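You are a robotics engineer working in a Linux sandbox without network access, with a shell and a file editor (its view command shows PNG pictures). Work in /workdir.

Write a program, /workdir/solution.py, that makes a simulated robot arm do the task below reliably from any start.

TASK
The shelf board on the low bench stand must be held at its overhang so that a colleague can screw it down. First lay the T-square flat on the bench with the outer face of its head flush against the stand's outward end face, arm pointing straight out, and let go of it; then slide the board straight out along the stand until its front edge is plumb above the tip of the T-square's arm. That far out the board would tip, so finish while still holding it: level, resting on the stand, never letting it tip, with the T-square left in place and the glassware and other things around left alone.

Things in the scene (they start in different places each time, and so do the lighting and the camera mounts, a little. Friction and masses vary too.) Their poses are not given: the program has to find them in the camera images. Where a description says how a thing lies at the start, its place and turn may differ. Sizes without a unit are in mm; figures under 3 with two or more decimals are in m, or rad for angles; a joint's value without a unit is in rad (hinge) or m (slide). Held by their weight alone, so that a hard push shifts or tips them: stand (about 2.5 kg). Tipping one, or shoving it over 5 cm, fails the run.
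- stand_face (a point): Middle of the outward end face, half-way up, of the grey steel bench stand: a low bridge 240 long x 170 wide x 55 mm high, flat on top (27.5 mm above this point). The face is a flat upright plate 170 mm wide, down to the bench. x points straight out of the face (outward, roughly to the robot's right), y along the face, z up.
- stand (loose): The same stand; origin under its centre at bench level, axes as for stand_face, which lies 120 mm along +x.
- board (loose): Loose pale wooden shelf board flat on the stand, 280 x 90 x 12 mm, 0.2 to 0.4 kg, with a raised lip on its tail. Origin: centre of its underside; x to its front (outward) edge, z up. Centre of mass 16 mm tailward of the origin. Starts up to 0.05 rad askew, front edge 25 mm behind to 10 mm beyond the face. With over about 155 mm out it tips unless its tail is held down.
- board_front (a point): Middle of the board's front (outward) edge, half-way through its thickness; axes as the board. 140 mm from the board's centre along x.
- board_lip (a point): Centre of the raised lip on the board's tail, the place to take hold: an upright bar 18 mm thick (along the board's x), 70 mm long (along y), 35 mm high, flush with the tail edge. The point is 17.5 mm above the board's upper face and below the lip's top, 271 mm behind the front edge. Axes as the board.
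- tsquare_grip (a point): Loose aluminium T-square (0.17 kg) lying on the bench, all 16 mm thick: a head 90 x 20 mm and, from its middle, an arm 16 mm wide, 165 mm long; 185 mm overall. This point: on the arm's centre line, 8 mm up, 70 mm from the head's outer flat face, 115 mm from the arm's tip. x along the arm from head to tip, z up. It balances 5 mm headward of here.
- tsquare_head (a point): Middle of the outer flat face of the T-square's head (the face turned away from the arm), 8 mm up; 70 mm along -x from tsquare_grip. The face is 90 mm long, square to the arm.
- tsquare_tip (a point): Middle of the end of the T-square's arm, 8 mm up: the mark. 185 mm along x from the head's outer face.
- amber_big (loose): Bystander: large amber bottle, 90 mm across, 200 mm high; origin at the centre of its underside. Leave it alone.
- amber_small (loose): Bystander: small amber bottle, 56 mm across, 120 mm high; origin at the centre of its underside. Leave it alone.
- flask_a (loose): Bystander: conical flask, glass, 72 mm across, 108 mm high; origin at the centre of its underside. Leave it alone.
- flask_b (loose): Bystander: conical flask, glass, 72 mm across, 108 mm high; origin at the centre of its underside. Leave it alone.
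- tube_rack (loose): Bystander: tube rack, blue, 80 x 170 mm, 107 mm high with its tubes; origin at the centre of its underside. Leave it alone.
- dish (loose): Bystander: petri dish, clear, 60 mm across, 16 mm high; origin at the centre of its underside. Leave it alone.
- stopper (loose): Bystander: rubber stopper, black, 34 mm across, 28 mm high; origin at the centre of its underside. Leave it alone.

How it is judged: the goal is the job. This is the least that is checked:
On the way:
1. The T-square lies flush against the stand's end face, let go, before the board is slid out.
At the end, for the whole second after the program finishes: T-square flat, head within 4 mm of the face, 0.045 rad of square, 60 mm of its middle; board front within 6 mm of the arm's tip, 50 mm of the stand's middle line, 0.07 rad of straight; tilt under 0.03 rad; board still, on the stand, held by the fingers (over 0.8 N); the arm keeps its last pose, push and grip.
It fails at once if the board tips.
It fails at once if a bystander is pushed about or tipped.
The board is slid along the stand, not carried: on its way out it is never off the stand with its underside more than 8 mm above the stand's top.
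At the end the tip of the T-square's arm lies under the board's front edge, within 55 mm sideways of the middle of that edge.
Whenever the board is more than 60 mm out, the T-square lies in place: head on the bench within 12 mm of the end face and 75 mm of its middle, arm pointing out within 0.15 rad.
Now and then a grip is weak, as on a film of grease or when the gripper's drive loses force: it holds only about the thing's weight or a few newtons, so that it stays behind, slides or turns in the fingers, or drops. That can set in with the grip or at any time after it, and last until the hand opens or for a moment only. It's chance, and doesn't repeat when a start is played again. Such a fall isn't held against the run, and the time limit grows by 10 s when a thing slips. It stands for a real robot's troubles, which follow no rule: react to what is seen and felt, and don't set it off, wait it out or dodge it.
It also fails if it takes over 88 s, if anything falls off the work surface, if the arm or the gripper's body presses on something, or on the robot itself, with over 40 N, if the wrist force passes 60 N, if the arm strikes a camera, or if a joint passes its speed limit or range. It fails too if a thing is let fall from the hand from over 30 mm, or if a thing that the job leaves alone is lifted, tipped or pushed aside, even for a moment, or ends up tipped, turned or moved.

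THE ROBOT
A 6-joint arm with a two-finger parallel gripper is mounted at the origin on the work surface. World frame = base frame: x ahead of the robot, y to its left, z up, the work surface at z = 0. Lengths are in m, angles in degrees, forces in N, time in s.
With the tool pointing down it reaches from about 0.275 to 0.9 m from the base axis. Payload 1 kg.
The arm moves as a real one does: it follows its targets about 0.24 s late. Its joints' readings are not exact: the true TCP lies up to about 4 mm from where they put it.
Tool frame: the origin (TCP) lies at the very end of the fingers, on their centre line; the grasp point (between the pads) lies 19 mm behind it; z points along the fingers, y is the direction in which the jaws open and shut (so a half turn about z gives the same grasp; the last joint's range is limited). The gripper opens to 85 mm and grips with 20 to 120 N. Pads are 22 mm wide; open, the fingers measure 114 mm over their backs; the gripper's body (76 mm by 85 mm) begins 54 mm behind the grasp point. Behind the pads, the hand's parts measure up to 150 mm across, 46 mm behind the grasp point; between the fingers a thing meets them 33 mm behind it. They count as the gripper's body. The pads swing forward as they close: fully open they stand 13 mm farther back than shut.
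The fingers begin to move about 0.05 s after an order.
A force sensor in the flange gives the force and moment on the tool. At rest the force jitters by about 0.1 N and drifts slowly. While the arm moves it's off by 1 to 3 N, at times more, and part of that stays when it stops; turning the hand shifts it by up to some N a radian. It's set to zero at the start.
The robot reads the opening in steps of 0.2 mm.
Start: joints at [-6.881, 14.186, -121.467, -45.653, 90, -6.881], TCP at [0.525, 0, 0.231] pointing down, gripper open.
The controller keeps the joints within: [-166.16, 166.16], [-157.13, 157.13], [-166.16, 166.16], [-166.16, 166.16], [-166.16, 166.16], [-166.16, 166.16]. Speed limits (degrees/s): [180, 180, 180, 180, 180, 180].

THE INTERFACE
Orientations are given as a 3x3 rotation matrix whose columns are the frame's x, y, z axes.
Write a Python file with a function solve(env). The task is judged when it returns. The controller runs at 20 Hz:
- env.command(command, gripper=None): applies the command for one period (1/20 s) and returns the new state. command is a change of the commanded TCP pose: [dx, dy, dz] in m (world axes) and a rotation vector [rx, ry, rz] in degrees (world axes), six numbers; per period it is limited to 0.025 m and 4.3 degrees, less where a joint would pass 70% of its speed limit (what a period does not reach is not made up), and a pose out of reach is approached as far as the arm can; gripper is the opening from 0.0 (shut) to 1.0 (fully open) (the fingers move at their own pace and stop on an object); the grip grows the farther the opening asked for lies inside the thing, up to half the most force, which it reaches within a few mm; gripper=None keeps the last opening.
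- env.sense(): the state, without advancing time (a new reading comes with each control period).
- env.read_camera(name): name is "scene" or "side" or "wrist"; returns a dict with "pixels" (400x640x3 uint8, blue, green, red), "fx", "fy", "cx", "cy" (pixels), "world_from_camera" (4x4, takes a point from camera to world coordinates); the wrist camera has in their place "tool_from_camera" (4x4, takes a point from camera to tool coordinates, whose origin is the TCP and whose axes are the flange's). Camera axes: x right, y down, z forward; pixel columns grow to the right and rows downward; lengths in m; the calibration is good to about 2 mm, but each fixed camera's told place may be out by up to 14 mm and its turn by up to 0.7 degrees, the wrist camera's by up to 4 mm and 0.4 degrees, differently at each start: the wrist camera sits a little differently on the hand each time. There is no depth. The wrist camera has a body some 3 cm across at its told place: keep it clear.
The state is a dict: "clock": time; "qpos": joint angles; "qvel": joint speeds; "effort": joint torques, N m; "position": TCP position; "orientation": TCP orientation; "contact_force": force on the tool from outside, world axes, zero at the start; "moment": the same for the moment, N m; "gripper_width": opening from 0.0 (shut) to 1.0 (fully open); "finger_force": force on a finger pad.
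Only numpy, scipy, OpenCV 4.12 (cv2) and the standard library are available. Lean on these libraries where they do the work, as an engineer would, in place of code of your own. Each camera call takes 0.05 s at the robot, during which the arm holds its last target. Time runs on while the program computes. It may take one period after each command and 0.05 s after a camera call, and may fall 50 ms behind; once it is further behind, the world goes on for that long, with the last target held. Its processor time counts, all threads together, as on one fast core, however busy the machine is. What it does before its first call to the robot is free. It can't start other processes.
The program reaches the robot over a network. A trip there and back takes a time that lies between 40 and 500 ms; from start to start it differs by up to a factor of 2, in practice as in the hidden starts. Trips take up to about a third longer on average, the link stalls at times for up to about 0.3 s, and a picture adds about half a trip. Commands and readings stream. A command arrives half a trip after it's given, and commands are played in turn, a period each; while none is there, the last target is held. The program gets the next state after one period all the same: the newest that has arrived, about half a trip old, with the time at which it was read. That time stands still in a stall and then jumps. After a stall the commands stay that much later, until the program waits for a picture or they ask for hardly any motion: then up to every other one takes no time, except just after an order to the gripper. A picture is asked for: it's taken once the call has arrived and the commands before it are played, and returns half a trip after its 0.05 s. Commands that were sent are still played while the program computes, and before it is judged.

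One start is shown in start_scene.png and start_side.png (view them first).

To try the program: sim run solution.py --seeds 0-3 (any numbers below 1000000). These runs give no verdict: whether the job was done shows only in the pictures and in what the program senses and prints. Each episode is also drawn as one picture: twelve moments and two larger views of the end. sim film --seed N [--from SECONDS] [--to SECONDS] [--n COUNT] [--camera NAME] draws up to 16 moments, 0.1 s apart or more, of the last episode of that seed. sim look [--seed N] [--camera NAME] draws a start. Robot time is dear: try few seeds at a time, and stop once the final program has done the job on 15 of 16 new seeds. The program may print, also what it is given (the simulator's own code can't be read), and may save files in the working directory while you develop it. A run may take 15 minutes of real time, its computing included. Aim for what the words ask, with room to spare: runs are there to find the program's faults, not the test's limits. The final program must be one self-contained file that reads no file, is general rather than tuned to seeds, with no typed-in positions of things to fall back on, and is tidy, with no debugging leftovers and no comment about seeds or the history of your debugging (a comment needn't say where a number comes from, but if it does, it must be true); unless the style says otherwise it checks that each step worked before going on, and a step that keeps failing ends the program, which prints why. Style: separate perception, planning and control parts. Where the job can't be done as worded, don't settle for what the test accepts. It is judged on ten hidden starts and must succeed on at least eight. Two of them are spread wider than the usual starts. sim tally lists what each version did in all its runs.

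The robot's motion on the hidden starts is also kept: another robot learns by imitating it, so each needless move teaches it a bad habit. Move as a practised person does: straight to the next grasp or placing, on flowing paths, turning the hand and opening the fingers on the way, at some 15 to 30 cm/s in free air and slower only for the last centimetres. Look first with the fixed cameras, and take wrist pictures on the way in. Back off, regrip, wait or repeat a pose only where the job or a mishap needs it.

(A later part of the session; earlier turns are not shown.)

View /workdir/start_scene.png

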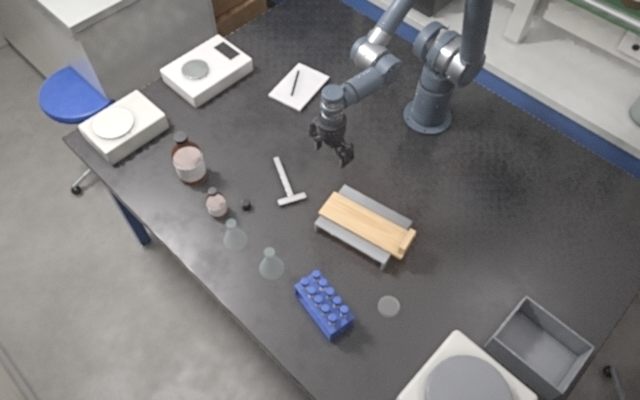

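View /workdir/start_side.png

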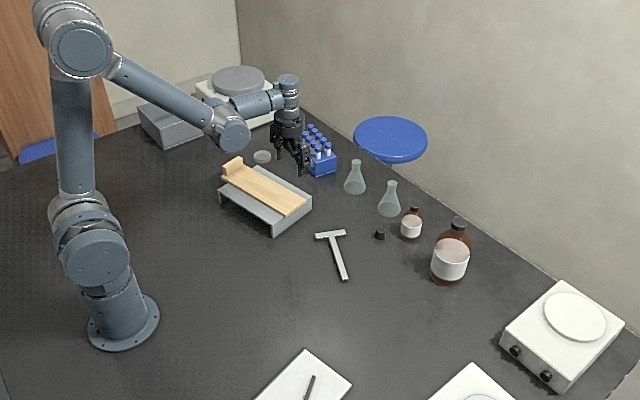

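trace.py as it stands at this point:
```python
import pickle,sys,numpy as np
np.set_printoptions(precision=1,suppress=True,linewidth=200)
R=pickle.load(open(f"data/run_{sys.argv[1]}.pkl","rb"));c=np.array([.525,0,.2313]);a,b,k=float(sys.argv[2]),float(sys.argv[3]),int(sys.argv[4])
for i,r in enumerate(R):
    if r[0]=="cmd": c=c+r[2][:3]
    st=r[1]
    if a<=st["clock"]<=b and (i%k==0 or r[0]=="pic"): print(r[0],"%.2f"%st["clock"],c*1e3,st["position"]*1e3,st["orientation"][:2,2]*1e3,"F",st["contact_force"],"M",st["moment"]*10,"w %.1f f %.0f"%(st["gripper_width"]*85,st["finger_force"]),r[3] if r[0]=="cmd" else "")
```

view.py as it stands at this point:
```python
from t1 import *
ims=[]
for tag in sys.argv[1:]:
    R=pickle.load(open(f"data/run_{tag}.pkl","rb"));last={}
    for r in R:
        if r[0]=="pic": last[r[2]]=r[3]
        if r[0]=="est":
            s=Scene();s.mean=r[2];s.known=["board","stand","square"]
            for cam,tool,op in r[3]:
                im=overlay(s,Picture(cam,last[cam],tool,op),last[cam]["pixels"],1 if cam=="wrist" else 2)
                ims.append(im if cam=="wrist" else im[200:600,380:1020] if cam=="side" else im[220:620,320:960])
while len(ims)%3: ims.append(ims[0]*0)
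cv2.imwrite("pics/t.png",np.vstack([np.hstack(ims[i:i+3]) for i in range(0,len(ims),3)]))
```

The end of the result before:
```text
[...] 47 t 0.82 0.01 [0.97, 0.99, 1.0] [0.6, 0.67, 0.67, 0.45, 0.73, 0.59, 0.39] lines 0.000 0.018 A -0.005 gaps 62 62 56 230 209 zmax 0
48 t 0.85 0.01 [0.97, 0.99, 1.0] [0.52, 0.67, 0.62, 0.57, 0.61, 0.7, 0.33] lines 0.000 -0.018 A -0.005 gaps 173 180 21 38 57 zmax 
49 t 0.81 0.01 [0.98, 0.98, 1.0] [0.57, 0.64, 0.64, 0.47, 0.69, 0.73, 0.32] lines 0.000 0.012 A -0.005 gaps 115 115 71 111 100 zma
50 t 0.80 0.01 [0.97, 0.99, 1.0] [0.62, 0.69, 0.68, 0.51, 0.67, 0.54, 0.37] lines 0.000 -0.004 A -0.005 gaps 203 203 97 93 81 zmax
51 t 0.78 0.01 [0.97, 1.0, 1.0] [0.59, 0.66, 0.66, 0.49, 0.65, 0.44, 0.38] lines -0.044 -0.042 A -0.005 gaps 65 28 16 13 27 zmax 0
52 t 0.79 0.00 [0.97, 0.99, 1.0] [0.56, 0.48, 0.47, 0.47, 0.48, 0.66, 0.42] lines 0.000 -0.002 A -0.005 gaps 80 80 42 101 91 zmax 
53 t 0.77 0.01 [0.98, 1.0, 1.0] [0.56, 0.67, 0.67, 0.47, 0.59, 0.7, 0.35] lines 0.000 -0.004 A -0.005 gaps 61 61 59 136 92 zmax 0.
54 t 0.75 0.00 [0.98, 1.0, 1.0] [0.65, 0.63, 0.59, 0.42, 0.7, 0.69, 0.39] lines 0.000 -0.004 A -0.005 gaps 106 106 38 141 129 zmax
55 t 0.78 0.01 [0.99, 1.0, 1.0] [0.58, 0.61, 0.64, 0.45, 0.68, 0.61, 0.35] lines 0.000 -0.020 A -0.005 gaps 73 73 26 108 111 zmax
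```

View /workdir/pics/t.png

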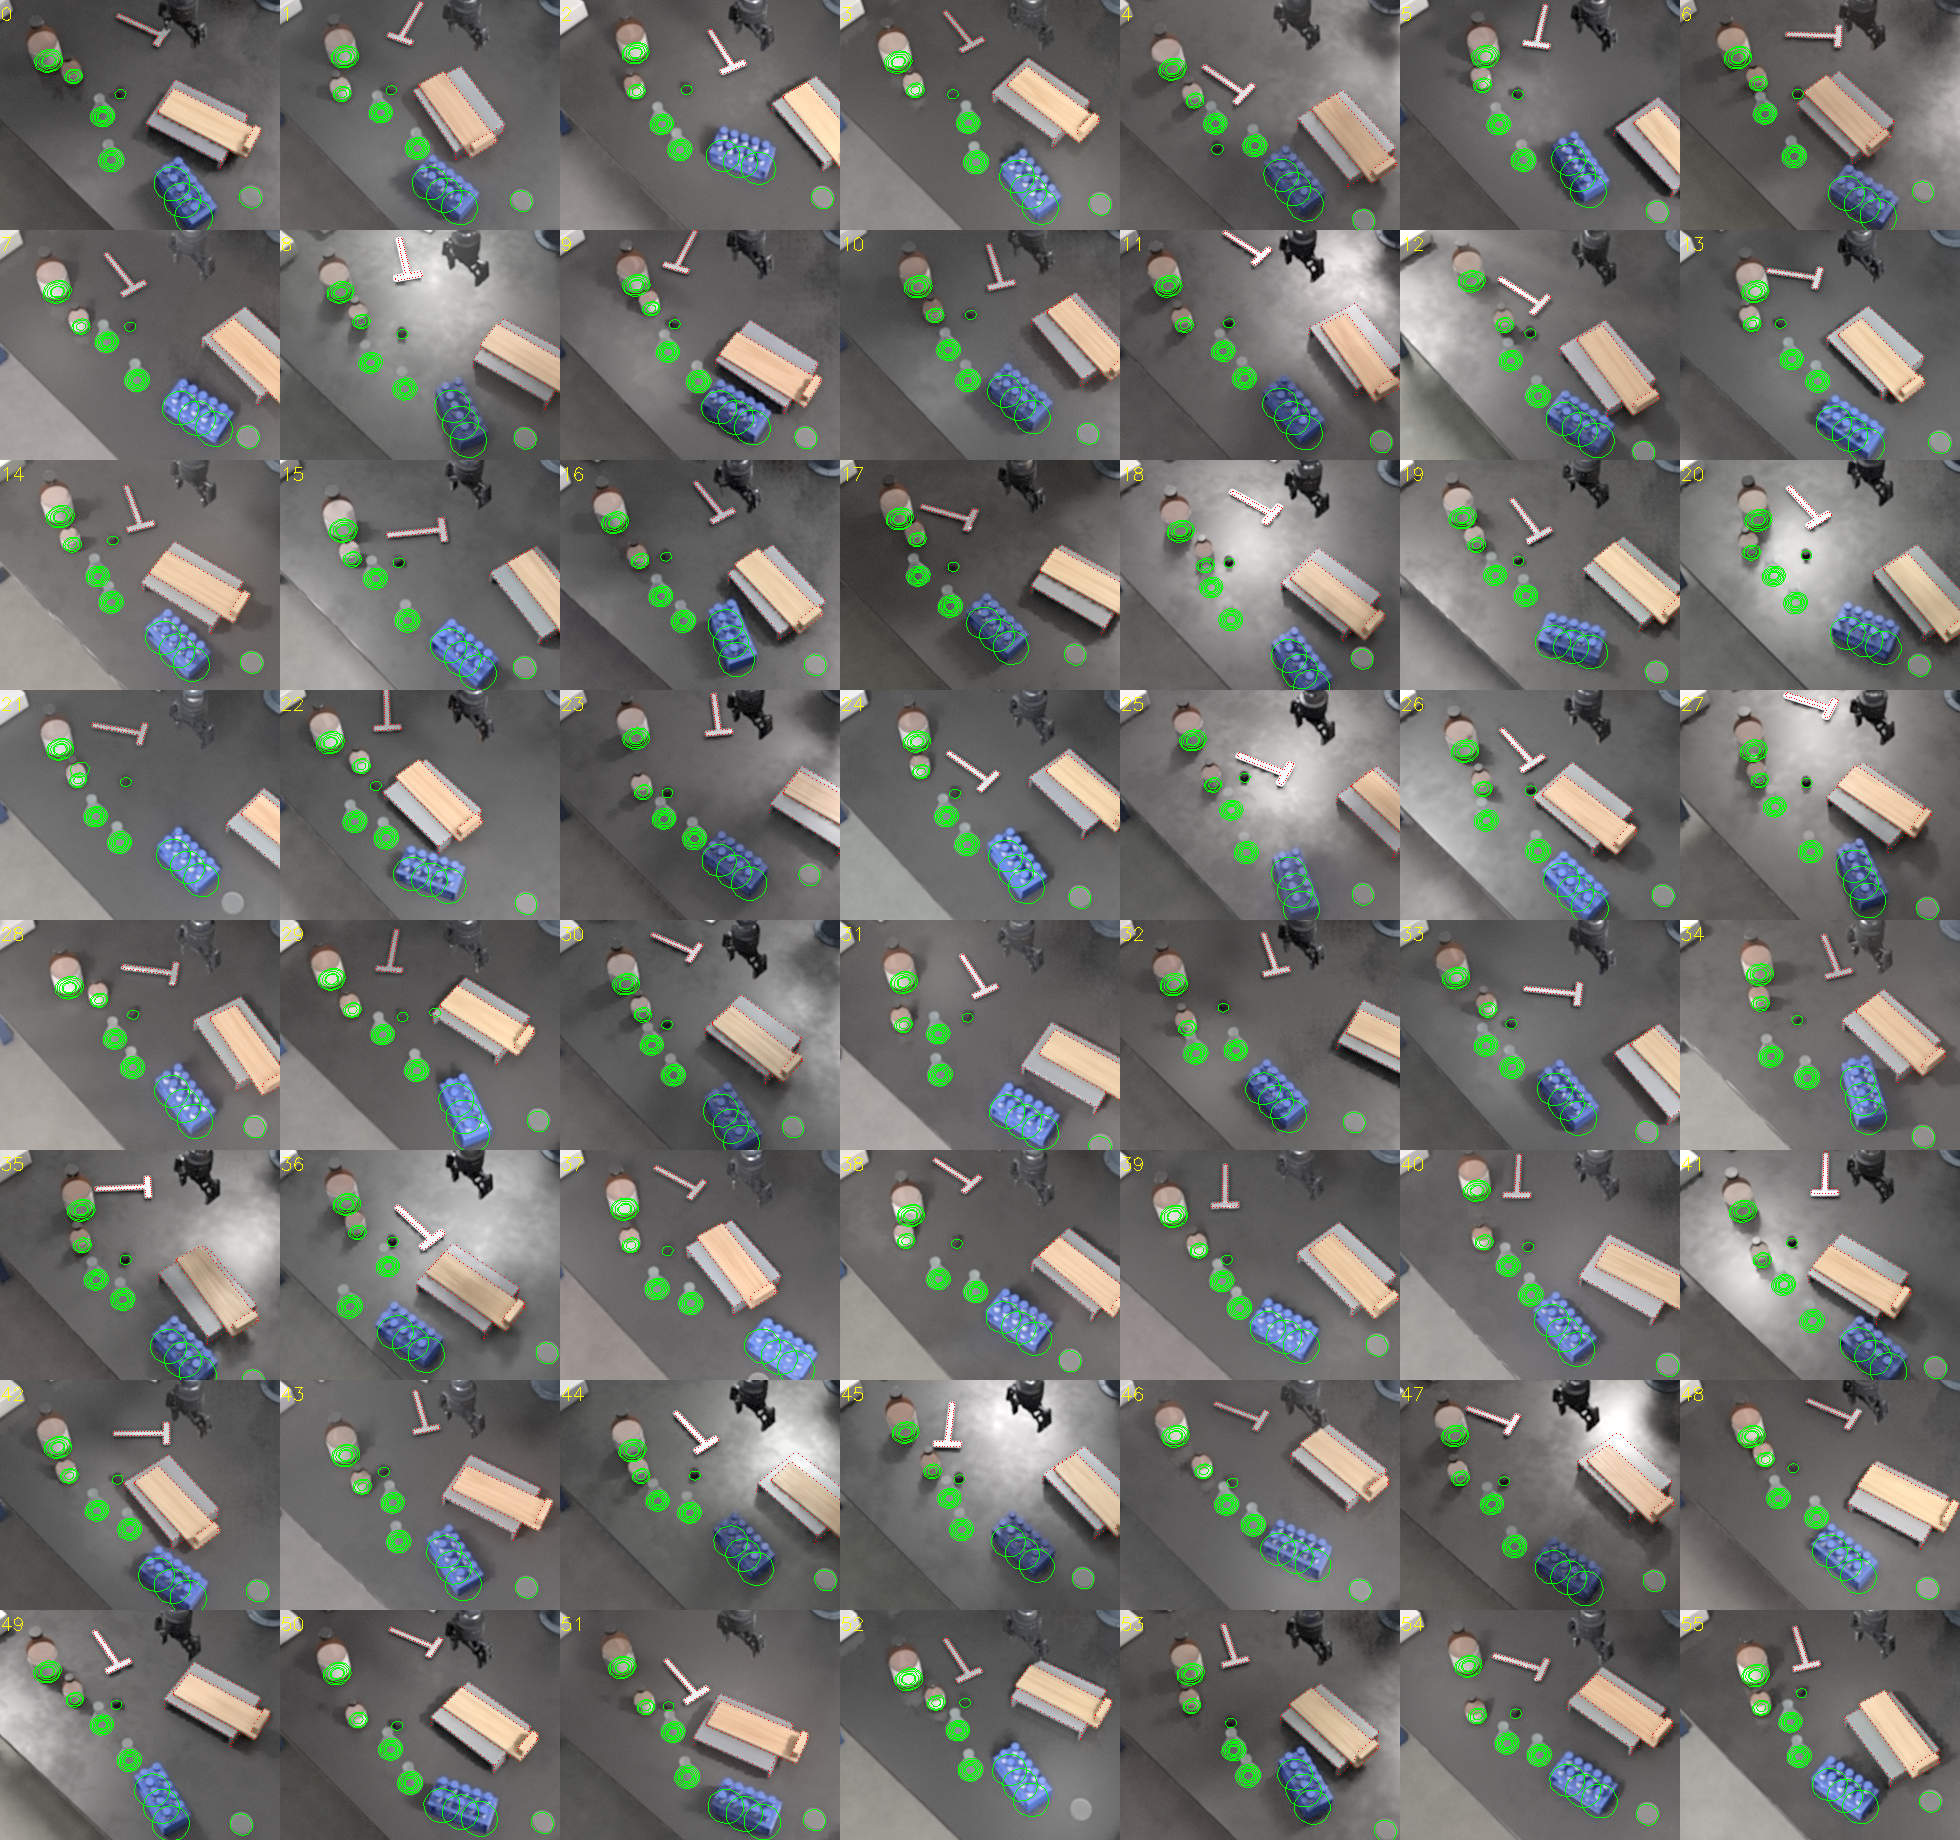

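```bash
cd /workdir; sim run dev.py --seeds 1,6,14,119,120,135 2>&1 | grep -v drawn
```

```text
seed 1: ran (20.74 s, 1.11 s of it while the program computed)
  peaks (forces smoothed over 0.04 s; joint_speed as a share of its limit): {'wrist_N': 10.04, 'joint_speed': 0.43}
  printed:
    0.9 start -0.036 -0.006 [0.1373 0.0135 1.3665] [0.62, 0.7, 0.64, 0.51, 0.64, 0.62, 0.4] 0.3334
    4.7 obs square [[0.0], [0.0], [1.0]]
          err [ 1.2 -0.9 -0.1  0.8  3.7 -2.6 -0.2  0.3  0.9 -0.3  0.2 10.3] T [ 124.2 -238.8    3.6] [-0. -0.] B [-14.1  -4.3  -8.7] [ 0. -0.]
    8.4 obs square [[0.56], [1.0], [0.73]]
          err [ 0.9 -0.7 -0.1  1.   4.3 -2.7 -0.2  0.1  0.9 -0.   0.7 11.5] T [ 26.8 -36.3   3.4] [34.4 -9.4] B [-14.3  -4.3  -8.6] [ 0. -0.]
    9.9 seat 3.1809 [ 1.1029 -3.0116  0.5939]
    13.6 obs board [[1.0, 0.81], [0.98, 1.0], [0.96, 0.0]]
          err [ 0.9 -0.8 -0.1  0.8  4.  -2.8  0.2  0.2  0.4  1.1  0.9 10.5] T [  2.1 -37.5   3.5] [-0. -0.] B [-14.2  -5.   -8.7] [ 0.1 -0. ]
    15.1 lip [ 0.1021 -0.2943  0.3154] 0.0686
    18.6 slid True 3.3035 0.0698 [-0.7333  3.2837  7.706 ]
    19.3 obs board [[1.0, 0.81], [0.97, 1.0], [0.93, 0.0]]
          err [ 0.8 -0.8 -0.1  1.1  4.2 -2.5  0.3  0.8  0.7  0.5  0.1  9.2] T [  2.2 -37.7   5.6] [-0. -0.] B [187.2  -3.3   3.3] [ 0.3 -2.4]
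    19.3 end 0.0001 0.0023 0.0033 -0.0024 [0.1571 2.2153 6.7381]
    The board is held out at the T-square's tip.
    log 739238
seed 6: ran (21.38 s, 1.13 s of it while the program computed)
  peaks (forces smoothed over 0.04 s; joint_speed as a share of its limit): {'wrist_N': 9.71, 'joint_speed': 0.32}
  printed:
    0.9 start -0.03 0.0 [0.0521 0.0439 1.6523] [0.58, 0.71, 0.65, 0.56, 0.65, 0.57, 0.34] 0.3375
    4.5 obs square [[0.12], [1.0], [1.0]]
          err [-2.  -0.3  1.2  1.5  2.7 -1.7  1.2  0.2 -0.8 -3.3  1.5  9.1] T [ 119.6 -204.3  778. ] [-0. -0.] B [  9.9   3.  -17.1] [ 0. -0.]
    8.8 obs square [[0.9, 0.63, 0.0], [0.97, 0.93, 0.0], [1.0, 1.0, 0.9]]
          err [-2.1 -0.5  1.   2.   2.9 -1.6  1.4  1.  -0.3 -3.7  2.1  9.2] T [ 26.8 -31.8   3.3] [35.8  8.1] B [  9.9   2.9 -17.2] [ 0. -0.]
    10.3 seat 3.1803 [-0.3499 -3.164   0.71  ]
    14.2 obs board [[0.99, 0.8], [1.0, 1.0], [1.0, 0.0]]
          err [-2.1 -0.5  1.1  1.8  2.7 -1.7  1.4  0.7 -1.2 -2.6  1.8  9.2] T [  1.3 -29.7   1.6] [-0. -0.] B [  9.7   2.1 -16.9] [ 0. -0.]
    15.7 lip [0.8655 0.2948 0.0333] 0.0702
    19.0 slid True 3.5653 0.0712 [0.7338 2.947  6.4363]
    19.9 obs board [[0.98, 0.81], [0.99, 1.0], [1.0, 0.0]]
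          err [-2.2 -0.5  1.1  2.2  3.  -1.6  1.3  1.5 -0.4 -2.5  0.8  9.6] T [  1.3 -30.2   1.8] [-0. -0.] B [186.6   2.3   6.2] [ 0.4 -3.4]
    19.9 end 0.0003 0.0014 0.0062 -0.0034 [0.1823 1.8939 6.7316]
    The board is held out at the T-square's tip.
    log 468350
seed 14: ran (25.56 s, 1.12 s of it while the program computed)
  peaks (forces smoothed over 0.04 s; joint_speed as a share of its limit): {'wrist_N': 10.71, 'joint_speed': 0.38}
  printed:
    1.2 start 0.04 0.01 [ 0.1817 -0.0078  1.4078] [0.54, 0.58, 0.61, 0.49, 0.76, 0.68, 0.3] 0.4292
    4.7 obs square [[0.0], [0.0], [1.0]]
          err [-1.  -0.6 -0.4  0.7  4.1 -3.3 -0.6  0.5  0.7 -1.6 -0.2 14. ] T [ 128.   -88.5 -653.7] [-0. -0.] B [-2.1  5.  21. ] [0. 0.]
    8.7 obs square [[0.88], [0.9], [0.83]]
          err [-1.7 -0.7 -0.5  0.5  4.2 -3.  -0.9  0.   0.9 -2.1  0.2 14.3] T [25.8 40.6  6.4] [34.8  0.9] B [-2.7  5.1 21.9] [ 0. -0.]
    10.4 seat 3.1846 [ 1.1589 -3.0264  0.0167]
    14.4 obs board [[1.0, 0.8], [1.0, 1.0], [0.99, 0.0]]
          err [-1.9 -0.7 -0.5  0.3  4.  -3.  -0.8  0.9  0.1 -1.1  0.6 14.2] T [ 2.  39.3  4.2] [-0. -0.] B [-2.8  4.1 21.8] [ 0. -0.]
    15.9 lip [-0.3505  0.3661  0.7154] 0.0689
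    21.0 slid True 2.3776 0.0687 [-1.3951  0.5273  3.7535]
    22.0 obs board [[0.96, 0.81], [0.97, 1.0], [0.64, 0.08]]
          err [-2.  -0.6 -0.5  0.6  3.9 -2.8 -0.6  1.2 -0.9 -1.8  0.6 12.9] T [ 2.  39.4  3.2] [-0. -0.] B [189.7  13.1   4.2] [ 0.3 -0.4]
    22.0 end 0.0027 0.0025 0.0042 -0.0004 [-1.5593  0.4955  6.4969]
    23.1 slid True 2.3776 0.0689 [ 1.4134 -1.3542  8.288 ]
    24.1 obs board [[0.94, 0.78], [0.97, 1.0], [0.68, 0.08]]
          err [-2.  -0.6 -0.5  0.6  3.9 -2.8 -0.5  0.8 -0.9 -1.7  0.6 12.6] T [ 2.1 39.4  2.4] [-0. -0.] B [188.5  12.1   0.9] [0.3 0.5]
    24.1 end 0.0015 0.002 0.0009 0.0005 [-1.3716 -0.7746  6.4216]
    The board is held out at the T-square's tip.
    log 761299
seed 119: ran (22.38 s, 1.19 s of it while the program computed)
  peaks (forces smoothed over 0.04 s; joint_speed as a share of its limit): {'wrist_N': 8.93, 'joint_speed': 0.31}
  printed:
    1.0 start 0.0 -0.026 [0.1206 0.1265 1.774 ] [0.61, 0.65, 0.64, 0.44, 0.73, 0.78, 0.35] 0.3792
    4.7 obs square [[0.0], [0.0], [1.0]]
          err [-0.7 -1.4  0.6  1.4  0.2 -3.7 -0.5 -0.9  0.3 -0.4 -0.  10.8] T [ 308.9  -90.5 1037.5] [-0.  0.] B [  1.2 -25.7 -48. ] [ 0. -0.]
    9.5 obs square [[0.89, 0.37, 0.0], [0.94, 0.72, 0.0], [1.0, 1.0, 1.0]]
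          err [-1.3 -1.5  0.4  2.   0.3 -3.8  0.1 -0.2  1.7 -1.   0.7 14.6] T [28.6 -1.7 -0.9] [34.8 18.7] B [  1.2 -25.7 -48.1] [ 0. -0.]
    11.4 seat 2.2102 [-1.5991 -1.9495  2.73  ]
    15.1 obs board [[0.99, 0.8], [1.0, 1.0], [1.0, 0.0]]
          err [-1.2 -1.7  0.4  1.8  0.2 -4.1  1.3 -0.1  0.3  0.7  0.5 15.1] T [ 0.3 -0.1 -1.3] [-0. -0.] B [  1.3 -26.5 -49.3] [ 0. -0.]
    16.7 lip [-0.5221  0.4449  2.9565] 0.0687
    20.0 slid True 2.9928 0.0696 [1.1306 2.8369 5.4305]
    20.9 obs board [[0.99, 0.81], [0.95, 1.0], [0.68, 0.0]]
          err [-1.4 -1.6  0.4  2.9  0.4 -4.   1.4  0.5 -0.2 -0.2 -1.7 15.8] T [ 0.3 -0.5 -2.8] [-0. -0.] B [185.4 -27.8  -6.8] [ 0.5 -6.8]
    20.9 end 0.0002 -0.0009 -0.0068 -0.0068 [-0.3025  1.6861  5.7364]
    The board is held out at the T-square's tip.
    log 637396
seed 120: ran (20.31 s, 1.03 s of it while the program computed)
  peaks (forces smoothed over 0.04 s; joint_speed as a share of its limit): {'wrist_N': 8.84, 'joint_speed': 0.39}
  printed:
    1.0 start -0.04 -0.02 [ 0.1732 -0.0004  1.5164] [0.55, 0.56, 0.51, 0.45, 0.69, 0.65, 0.33] 0.3625
    4.4 obs square [[0.0], [0.2], [1.0]]
          err [ 0.2  1.3 -1.1 -1.7  3.8 -2.9 -0.2 -0.3  0.9 -1.4 -0.1 10.3] T [  64.2  -74.1 -163.7] [-0. -0.] B [ -4.6   1.5 -10.7] [ 0. -0.]
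    7.6 obs square [[0.68], [0.9], [1.0]]
          err [-0.   1.4 -1.2 -2.2  3.8 -3.1  0.1 -0.2  1.1 -2.3  0.2 11. ] T [ 25.7 -39.8  -4. ] [34.5 -5.7] B [ -4.9   1.4 -10.9] [ 0. -0.]
    9.3 seat 3.4773 [ 0.8162 -3.4276  0.1593]
    13.1 obs board [[1.0, 0.8], [1.0, 0.97], [1.0, 0.0]]
          err [ 0.   1.  -1.2 -2.6  3.6 -3.4  0.7 -0.3  0.3 -1.   0.5 13.8] T [  1.6 -39.7   0.7] [-0. -0.] B [ -4.8   0.2 -11.2] [ 0. -0.]
    14.6 lip [ 0.9068 -0.369  -0.7235] 0.0687
    18.0 slid True 2.322 0.0696 [0.4595 2.2355 5.6362]
    18.8 obs board [[0.98, 0.81], [0.91, 1.0], [0.95, 0.0]]
          err [-0.   0.9 -1.2 -2.9  3.4 -3.3  1.1  0.2  0.6 -0.2  0.9 13.5] T [  1.7 -40.6  -0.7] [-0. -0.] B [185.7 -20.   -3. ] [ 0.8 -4.8]
    18.8 end -0.001 0.0004 -0.003 -0.0048 [0.8915 1.5815 5.8722]
    The board is held out at the T-square's tip.
    log 401038
seed 135: ran (21.92 s, 1.03 s of it while the program computed)
  peaks (forces smoothed over 0.04 s; joint_speed as a share of its limit): {'wrist_N': 10.09, 'joint_speed': 0.39}
  printed:
    1.2 start -0.044 -0.042 [ 0.3166 -0.5019  1.3502] [0.6, 0.66, 0.66, 0.49, 0.65, 0.44, 0.38] 0.4292
    4.9 obs square [[0.0], [0.36], [1.0]]
          err [-0.6  0.2 -3.7 -0.7  3.7 -2.1 -0.5  0.9  1.9 -1.2 -0.1 10.2] T [  67.7  -68.  -457.8] [-0. -0.] B [-17.  -12.7   1.3] [ 0. -0.]
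    8.3 obs square [[0.52], [0.96], [1.0]]
          err [-1.2  0.9 -3.6  0.6  4.3 -1.9  0.2  1.3  1.8 -0.1  1.   8.4] T [ 26.3 -44.   -4. ] [34.4 -1.5] B [-17.3 -12.7   0.6] [ 0. -0.]
    10.0 seat 3.0989 [ 0.61   -3.0409  0.6747]
    14.2 obs board [[1.0, 0.82], [1.0, 1.0], [1.0, 0.0]]
          err [-1.   0.6 -3.6  0.5  3.9 -2.1  0.6  0.8  1.2  1.1  1.1  9. ] T [  2.  -44.5   9.3] [-0. -0.] B [-17.2 -13.5   0.1] [ 0. -0.]
    15.7 lip [0.4492 0.6097 0.4784] 0.0678
    19.4 slid True 3.3107 0.069 [0.1004 3.2588 6.0793]
    20.4 obs board [[0.97, 0.88], [0.96, 0.97], [0.98, 0.0]]
          err [-1.2  0.6 -3.7  0.3  3.8 -1.9  1.1  1.3  1.5  1.3  1.7  9.1] T [  2.1 -44.5   9.4] [-0. -0.] B [187.5 -39.2   8.1] [ 0.5 -4.8]
    20.4 end 0.0005 0.0017 0.0081 -0.0048 [0.639  2.5866 5.2955]
    The board is held out at the T-square's tip.
    log 637064
6 run
```

```bash
cd /workdir; python3 trace.py 761299 15.3 24.2 3; cat > exp2.py <<'E'

def solve(env):
    job=Job(env);arm=job.arm
    job.take_square();job.carry_square();job.seat_square()
    o=np.array([*heading(job.face()[2]),0,0])
    arm.move(raised(arm.hand,.03));arm.move(arm.hand+.022*o);arm.hold(.6)
    job.observe(["wrist"],"square")
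    job.scene.suppose("square", job.square_goal(), (0.004, 0.004, 0.03))
    job.travel(at_height(job.lip_grip(), LIP_HOVER_Z), LIP_OPENING, lift=0.07)
    job.observe(["side","wrist"],"board")
    job.scene.suppose("square", job.square_goal(), (0.004, 0.004, 0.03))
    job.observe(["scene"],"board")
E
cat src/a_head.py src/b_perc.py src/c_plan.py src/d_ctrl.py src/e_job.py exp2.py src/logwrap.py > dev2.py; sim run dev2.py --seeds 1,135 | grep -v drawn; python3 view.py 739238 637064
```

View /workdir/pics/t.png

```text
cmd 15.33 [603.5 274.3  68.9] [603.1 274.4  82.3] [-3.  -1.1] F [ 0.9  0.3 -0.3] M [-0.   0.2 -0.1] w 40.0 f 0 0.47058823529411764
cmd 15.48 [603.5 274.3  68.9] [603.6 274.6  74.4] [-0.4 -0.1] F [-0.1 -0.4  0.6] M [ 0.   0.1 -0. ] w 40.0 f 0 0.0
cmd 15.64 [603.5 274.3  68.9] [603.5 274.6  70.2] [0. 0.] F [ 0.  -0.2 -0.1] M [0.  0.1 0. ] w 40.0 f 0 0.0
cmd 15.79 [603.5 274.3  68.9] [603.7 274.7  69.6] [0.9 0.3] F [ 0.  -0.2  0.3] M [0.  0.1 0. ] w 34.0 f 0 0.0
cmd 15.94 [603.5 274.3  68.9] [603.7 275.   69.6] [0.9 1.2] F [-0.2  0.4  0.3] M [1.2 0.5 0.4] w 17.0 f 60 0.0
cmd 16.07 [607.5 258.2  68.9] [603.7 274.9  69.6] [1.  1.4] F [-0.5  0.4  1.5] M [ 1.2  1.4 -0. ] w 17.0 f 60 0.0
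cmd 16.07 [611.5 242.1  68.9] [603.7 274.9  69.6] [1.  1.4] F [-0.5  0.4  1.5] M [ 1.2  1.4 -0. ] w 17.0 f 60 0.0
cmd 16.36 [615.1 227.6  68.9] [603.8 274.9  69.5] [1.6 1.5] F [-0.2  1.2  2.8] M [ 2.   1.6 -0.3] w 17.0 f 60 0.0
cmd 16.54 [618.7 213.   69. ] [605.1 270.8  69.5] [2.2 2.2] F [-0.9  2.6  5.9] M [ 2.8  2.5 -0.3] w 17.0 f 60 0.0
cmd 16.69 [622.3 198.5  69.1] [608.2 261.9  69.5] [4.1 3.2] F [-0.4  3.2 10. ] M [ 3.   4.3 -0.6] w 17.0 f 61 0.0
cmd 16.83 [625.9 183.8  69.2] [611.8 249.3  69.5] [4.7 3.5] F [-1.3  2.6 10.8] M [ 3.2  4.5 -0.6] w 17.0 f 61 0.0
cmd 16.99 [629.6 169.1  69.4] [615.6 234.1  69.5] [4.7 3.4] F [-1.2  2.8 10.4] M [ 3.4  4.5 -0.5] w 17.0 f 61 0.0
cmd 17.14 [633.2 154.3  69.5] [619.2 219.6  69.6] [4.6 3.4] F [-0.3  2.6 10.6] M [ 3.6  4.5 -0.5] w 17.0 f 61 0.0
cmd 17.27 [636.9 139.6  69.6] [622.2 207.4  69.6] [4.5 3.2] F [-1.4  3.4 10.5] M [ 3.8  4.3 -0.6] w 17.0 f 61 0.0
cmd 17.38 [640.5 124.8  69.7] [625.  196.   69.6] [4.3 3.1] F [-0.6  3.5  9.7] M [ 3.9  4.1 -0.5] w 17.0 f 61 0.0
cmd 17.57 [643.9 111.4  69.8] [629.5 177.1  69.6] [4.  2.8] F [-0.9  2.3  9. ] M [ 3.9  3.7 -0.5] w 17.0 f 61 0.0
cmd 17.73 [645.2 106.2  69.9] [633.3 161.5  69.6] [3.7 2.6] F [-0.7  3.7  8.8] M [ 4.   3.4 -0.3] w 17.0 f 61 0.0
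cmd 17.89 [646.5 100.8  69.9] [637.1 145.9  69.6] [3.7 2.5] F [-1.1  3.2  9. ] M [ 4.   3.3 -0.3] w 17.0 f 61 0.0
cmd 17.99 [647.9  94.9  70. ] [639.2 136.   69.6] [3.7 2.4] F [-0.4  2.9  9. ] M [ 4.1  3.4 -0.3] w 17.0 f 61 0.0
cmd 18.18 [649.3  89.6  70.1] [642.7 118.6  69.6] [3.8 2.2] F [-0.4  2.2  9. ] M [ 4.   3.3 -0.2] w 17.0 f 61 0.0
cmd 18.34 [649.7  87.8  70.1] [644.5 110.1  69.6] [3.8 2. ] F [-0.6  2.1  6.7] M [ 3.9  3.2 -0.4] w 17.0 f 61 0.0
cmd 18.48 [649.5  88.6  70.1] [645.6 104.5  69.6] [3.6 1.7] F [-0.3  2.   5.6] M [ 3.7  3.  -0.4] w 17.0 f 60 0.0
cmd 18.59 [649.5  88.6  70.2] [646.5  99.8  69.6] [3.  1.6] F [-0.6  2.2  4.5] M [ 3.4  2.5 -0.2] w 17.0 f 60 0.0
cmd 18.79 [649.5  88.6  70.2] [648.   92.3  69.6] [0.9 0.7] F [-0.1  1.7  3.3] M [3.5 0.7 0. ] w 17.0 f 60 0.0
cmd 18.90 [649.5  88.6  70.1] [648.6  89.8  69.6] [-0.2  0.3] F [-0.1  0.8  2. ] M [ 3.5 -0.1  0.1] w 17.0 f 60 0.0
cmd 19.09 [649.5  88.6  70.1] [648.9  88.8  69.6] [-0.9  0.1] F [-0.4  1.2  1.4] M [ 3.4 -0.4  0.2] w 17.0 f 60 0.0
cmd 19.23 [649.5  88.6  70. ] [649.   88.7  69.6] [-1.1 -0. ] F [-0.3  1.1  1. ] M [ 3.4 -0.3  0.1] w 17.0 f 60 0.0
cmd 19.38 [649.5  88.6  70. ] [649.1  88.6  69.6] [-1.1 -0.1] F [-0.5  1.1  0.9] M [ 3.3 -0.1  0.1] w 17.0 f 60 0.0
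cmd 19.52 [649.5  88.6  69.9] [649.2  88.5  69.6] [-1.2 -0.2] F [-0.4  1.1  0.6] M [3.2 0.  0.1] w 17.0 f 60 0.0
cmd 19.68 [649.5  88.6  69.7] [649.2  88.5  69.6] [-1.2 -0.2] F [-0.3  1.1  0.4] M [3.2 0.1 0.1] w 17.0 f 60 0.0
cmd 19.84 [649.5  88.6  69.6] [649.2  88.5  69.6] [-1.1 -0.3] F [-0.4  1.1  0.3] M [ 3.1  0.  -0. ] w 17.0 f 60 0.0
cmd 19.95 [649.5  88.6  69.5] [649.2  88.5  69.6] [-1.1 -0.3] F [-0.5  1.   0.3] M [3.1 0.3 0.1] w 17.0 f 60 0.0
cmd 20.12 [649.5  88.6  69.4] [649.2  88.5  69.6] [-1.1 -0.3] F [-0.5  0.9  0. ] M [3.  0.2 0.1] w 17.0 f 60 0.0
cmd 20.27 [649.5  88.6  69.3] [649.2  88.5  69.6] [-1.1 -0.3] F [-0.8  0.9  0.3] M [3.  0.3 0. ] w 17.0 f 60 0.0
cmd 20.31 [649.5  88.6  69.1] [649.2  88.5  69.6] [-1.1 -0.3] F [-0.5  0.8  0.3] M [3.  0.3 0. ] w 17.0 f 60 0.0
cmd 20.58 [649.5  88.6  69. ] [649.3  88.4  69.6] [-0.9 -0.4] F [-0.6  0.8  1. ] M [2.8 0.4 0. ] w 17.0 f 60 0.0
cmd 20.71 [649.5  88.6  68.9] [649.5  88.4  69.6] [-0.4 -0.5] F [-0.5  0.8  1.8] M [ 2.8  0.9 -0.1] w 17.0 f 60 0.0
cmd 20.89 [649.5  88.6  68.8] [649.8  88.4  69.6] [ 0.5 -0.5] F [-0.9  0.7  2.5] M [2.7 1.8 0. ] w 17.0 f 60 0.0
cmd 21.02 [649.9  88.4  68.7] [649.9  88.4  69.6] [ 1.1 -0.5] F [-1.3  0.6  3.3] M [ 2.7  2.6 -0. ] w 17.0 f 60 0.0
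pic 21.53 [649.9  88.4  68.7] [650.3  88.4  69.6] [ 2.2 -0.4] F [-1.9  0.4  6.7] M [ 2.6  4.5 -0.2] w 17.0 f 61 
pic 21.99 [649.9  88.4  68.7] [650.5  88.5  69.6] [ 2.4 -0.4] F [-1.4  0.5  6.1] M [ 2.6  4.6 -0.1] w 17.0 f 61 
sense 21.99 [649.9  88.4  68.7] [650.5  88.5  69.6] [ 2.4 -0.4] F [-1.4  0.5  6.1] M [ 2.6  4.6 -0.1] w 17.0 f 61 
cmd 22.08 [646.2  92.7  68.7] [650.5  88.5  69.6] [ 2.4 -0.4] F [-1.8  0.6  6.1] M [ 2.6  4.7 -0.2] w 17.0 f 61 0.0
cmd 22.19 [646.7  92.1  68.7] [650.5  88.5  69.6] [ 2.4 -0.4] F [-1.7  0.5  6.4] M [ 2.6  4.7 -0.2] w 17.0 f 61 0.0
cmd 22.39 [646.7  92.1  68.8] [650.5  88.4  69.6] [ 2.5 -0.4] F [-1.7  0.7  5.7] M [ 2.6  4.6 -0.1] w 17.0 f 60 0.0
cmd 22.52 [646.7  92.1  68.8] [650.5  88.4  69.6] [ 4.6 -1.1] F [1.4 0.  4.3] M [ 1.7 -0.1  0.2] w 17.0 f 60 0.0
cmd 22.70 [646.7  92.1  68.8] [649.8  88.9  69.6] [ 5.6 -2.9] F [ 1.5 -1.3  7.6] M [-1.2  1.2  0.3] w 17.0 f 60 0.0
cmd 22.82 [646.7  92.1  68.8] [649.8  89.   69.6] [ 5.7 -3. ] F [ 1.5 -1.3  7.9] M [-1.2  1.5  0.4] w 17.0 f 61 0.0
cmd 22.99 [646.7  92.1  68.9] [649.8  89.   69.6] [ 5.8 -3.1] F [ 1.4 -1.4  7.6] M [-1.4  1.1  0.4] w 17.0 f 61 0.0
cmd 23.15 [649.8  89.   68.9] [649.8  89.   69.6] [ 5.9 -3.1] F [ 1.3 -1.6  7.7] M [-1.4  1.   0.4] w 17.0 f 61 0.0
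pic 23.65 [649.8  89.   68.9] [649.9  89.4  69.6] [ 5.5 -2.2] F [-0.9 -1.   7. ] M [-0.2  5.3  0.1] w 17.0 f 61 
sense 23.65 [649.8  89.   68.9] [649.9  89.4  69.6] [ 5.5 -2.2] F [-0.9 -1.   7. ] M [-0.2  5.3  0.1] w 17.0 f 61 
pic 24.07 [649.8  89.   68.9] [650.2  89.5  69.6] [ 4.8 -1.7] F [-1.2 -0.7  6. ] M [0.6 5.2 0.1] w 17.0 f 60 
est 24.07 [649.8  89.   68.9] [650.2  89.5  69.6] [ 4.8 -1.7] F [-1.2 -0.7  6. ] M [0.6 5.2 0.1] w 17.0 f 60 
seed 1: ran (17.69 s, 1.02 s of it while the program computed)
  peaks (forces smoothed over 0.04 s; joint_speed as a share of its limit): {'wrist_N': 5.52, 'joint_speed': 0.43}
  printed:
    0.9 start -0.036 -0.006 [0.1373 0.0135 1.3665] [0.62, 0.7, 0.64, 0.51, 0.64, 0.62, 0.4] 0.3334
    4.7 obs square [[0.0], [0.0], [1.0]]
          err [ 1.3 -0.9 -0.1  0.8  3.7 -2.6 -0.2  0.3  0.9 -0.3  0.2 10.3] T [ 124.2 -238.8    3.6] [-0. -0.] B [-14.1  -4.3  -8.7] [ 0. -0.]
    8.4 obs square [[0.6], [1.0], [0.73]]
          err [ 0.9 -0.7 -0.1  0.7  4.2 -2.8 -0.2  0.1  1.  -0.4  0.6 11.6] T [ 26.9 -36.3   3.4] [34.4 -8.9] B [-14.2  -4.3  -8.6] [ 0. -0.]
    9.8 seat 3.0974 [ 1.0193 -2.9448  0.6242]
    12.4 obs square [[0.4], [1.0], [0.75]]
          err [ 0.8 -0.7 -0.1  0.9  4.3 -2.7 -0.2  0.3  1.1  0.   1.  11.5] T [  1.1 -35.5  -0. ] [-0. -0.] B [-14.3  -4.1  -8.3] [ 0. -0.]
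    15.7 obs board [[1.0, 0.81], [0.97, 1.0], [0.99, 0.0]]
          err [ 0.9 -0.9 -0.1  0.7  4.3 -2.7  0.3  0.1  0.2  1.   0.3  8.7] T [  2.5 -37.3   4.1] [-0. -0.] B [-14.2  -4.4  -7.2] [ 0.1 -0. ]
    16.3 obs board [[0.9], [0.94], [1.0]]
          err [ 0.9 -0.8 -0.1  0.7  4.3 -2.8  0.1  0.1  0.2  1.   0.1  9. ] T [  0.5 -34.4  -3. ] [-0.  0.] B [-14.2  -4.5  -7.3] [ 0.1 -0. ]
    log 739238
seed 135: ran (18.79 s, 1.09 s of it while the program computed)
  peaks (forces smoothed over 0.04 s; joint_speed as a share of its limit): {'wrist_N': 5.05, 'joint_speed': 0.38}
  printed:
    1.2 start -0.044 -0.042 [ 0.3166 -0.5019  1.3502] [0.6, 0.66, 0.66, 0.49, 0.65, 0.44, 0.38] 0.4292
    5.0 obs square [[0.0], [0.36], [1.0]]
          err [-0.6  0.2 -3.7 -0.8  3.6 -2.1 -0.5  0.9  1.9 -1.3  0.  10.1] T [  67.7  -68.  -457.8] [-0. -0.] B [-17.  -12.7   1.3] [ 0. -0.]
    8.5 obs square [[0.56], [0.96], [1.0]]
          err [-1.2  0.8 -3.7  0.6  4.  -1.9  0.1  1.1  1.9 -0.4  1.6  8.7] T [ 26.  -43.9  -2.1] [34.3 -3.4] B [-17.2 -12.7   1.1] [ 0. -0.]
    10.2 seat 3.0331 [ 1.1386 -2.8448  0.4698]
    12.9 obs square [[0.4], [0.98], [1.0]]
          err [-1.4  0.9 -3.8  0.5  4.6 -1.7  0.1  1.3  2.4 -0.   1.7  9.1] T [  1.  -43.3   2.1] [-0. -0.] B [-17.4 -12.4   2.6] [ 0. -0.]
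    16.6 obs board [[1.0, 0.82], [1.0, 1.0], [1.0, 0.0]]
          err [-1.2  0.7 -3.7  0.3  4.2 -2.1  0.8  0.7  1.5  1.   2.   7.8] T [  2.  -44.7  11. ] [-0. -0.] B [-17.3 -12.9   2.9] [ 0.1 -0. ]
    17.4 obs board [[0.9], [0.97], [1.0]]
          err [-1.2  0.7 -3.7  0.3  4.2 -2.1  0.7  0.8  1.6  1.   1.9  7.9] T [  0.8 -43.4   1.8] [-0.  0.] B [-17.3 -12.9   3. ] [ 0.1 -0. ]
    log 637064
2 run
```

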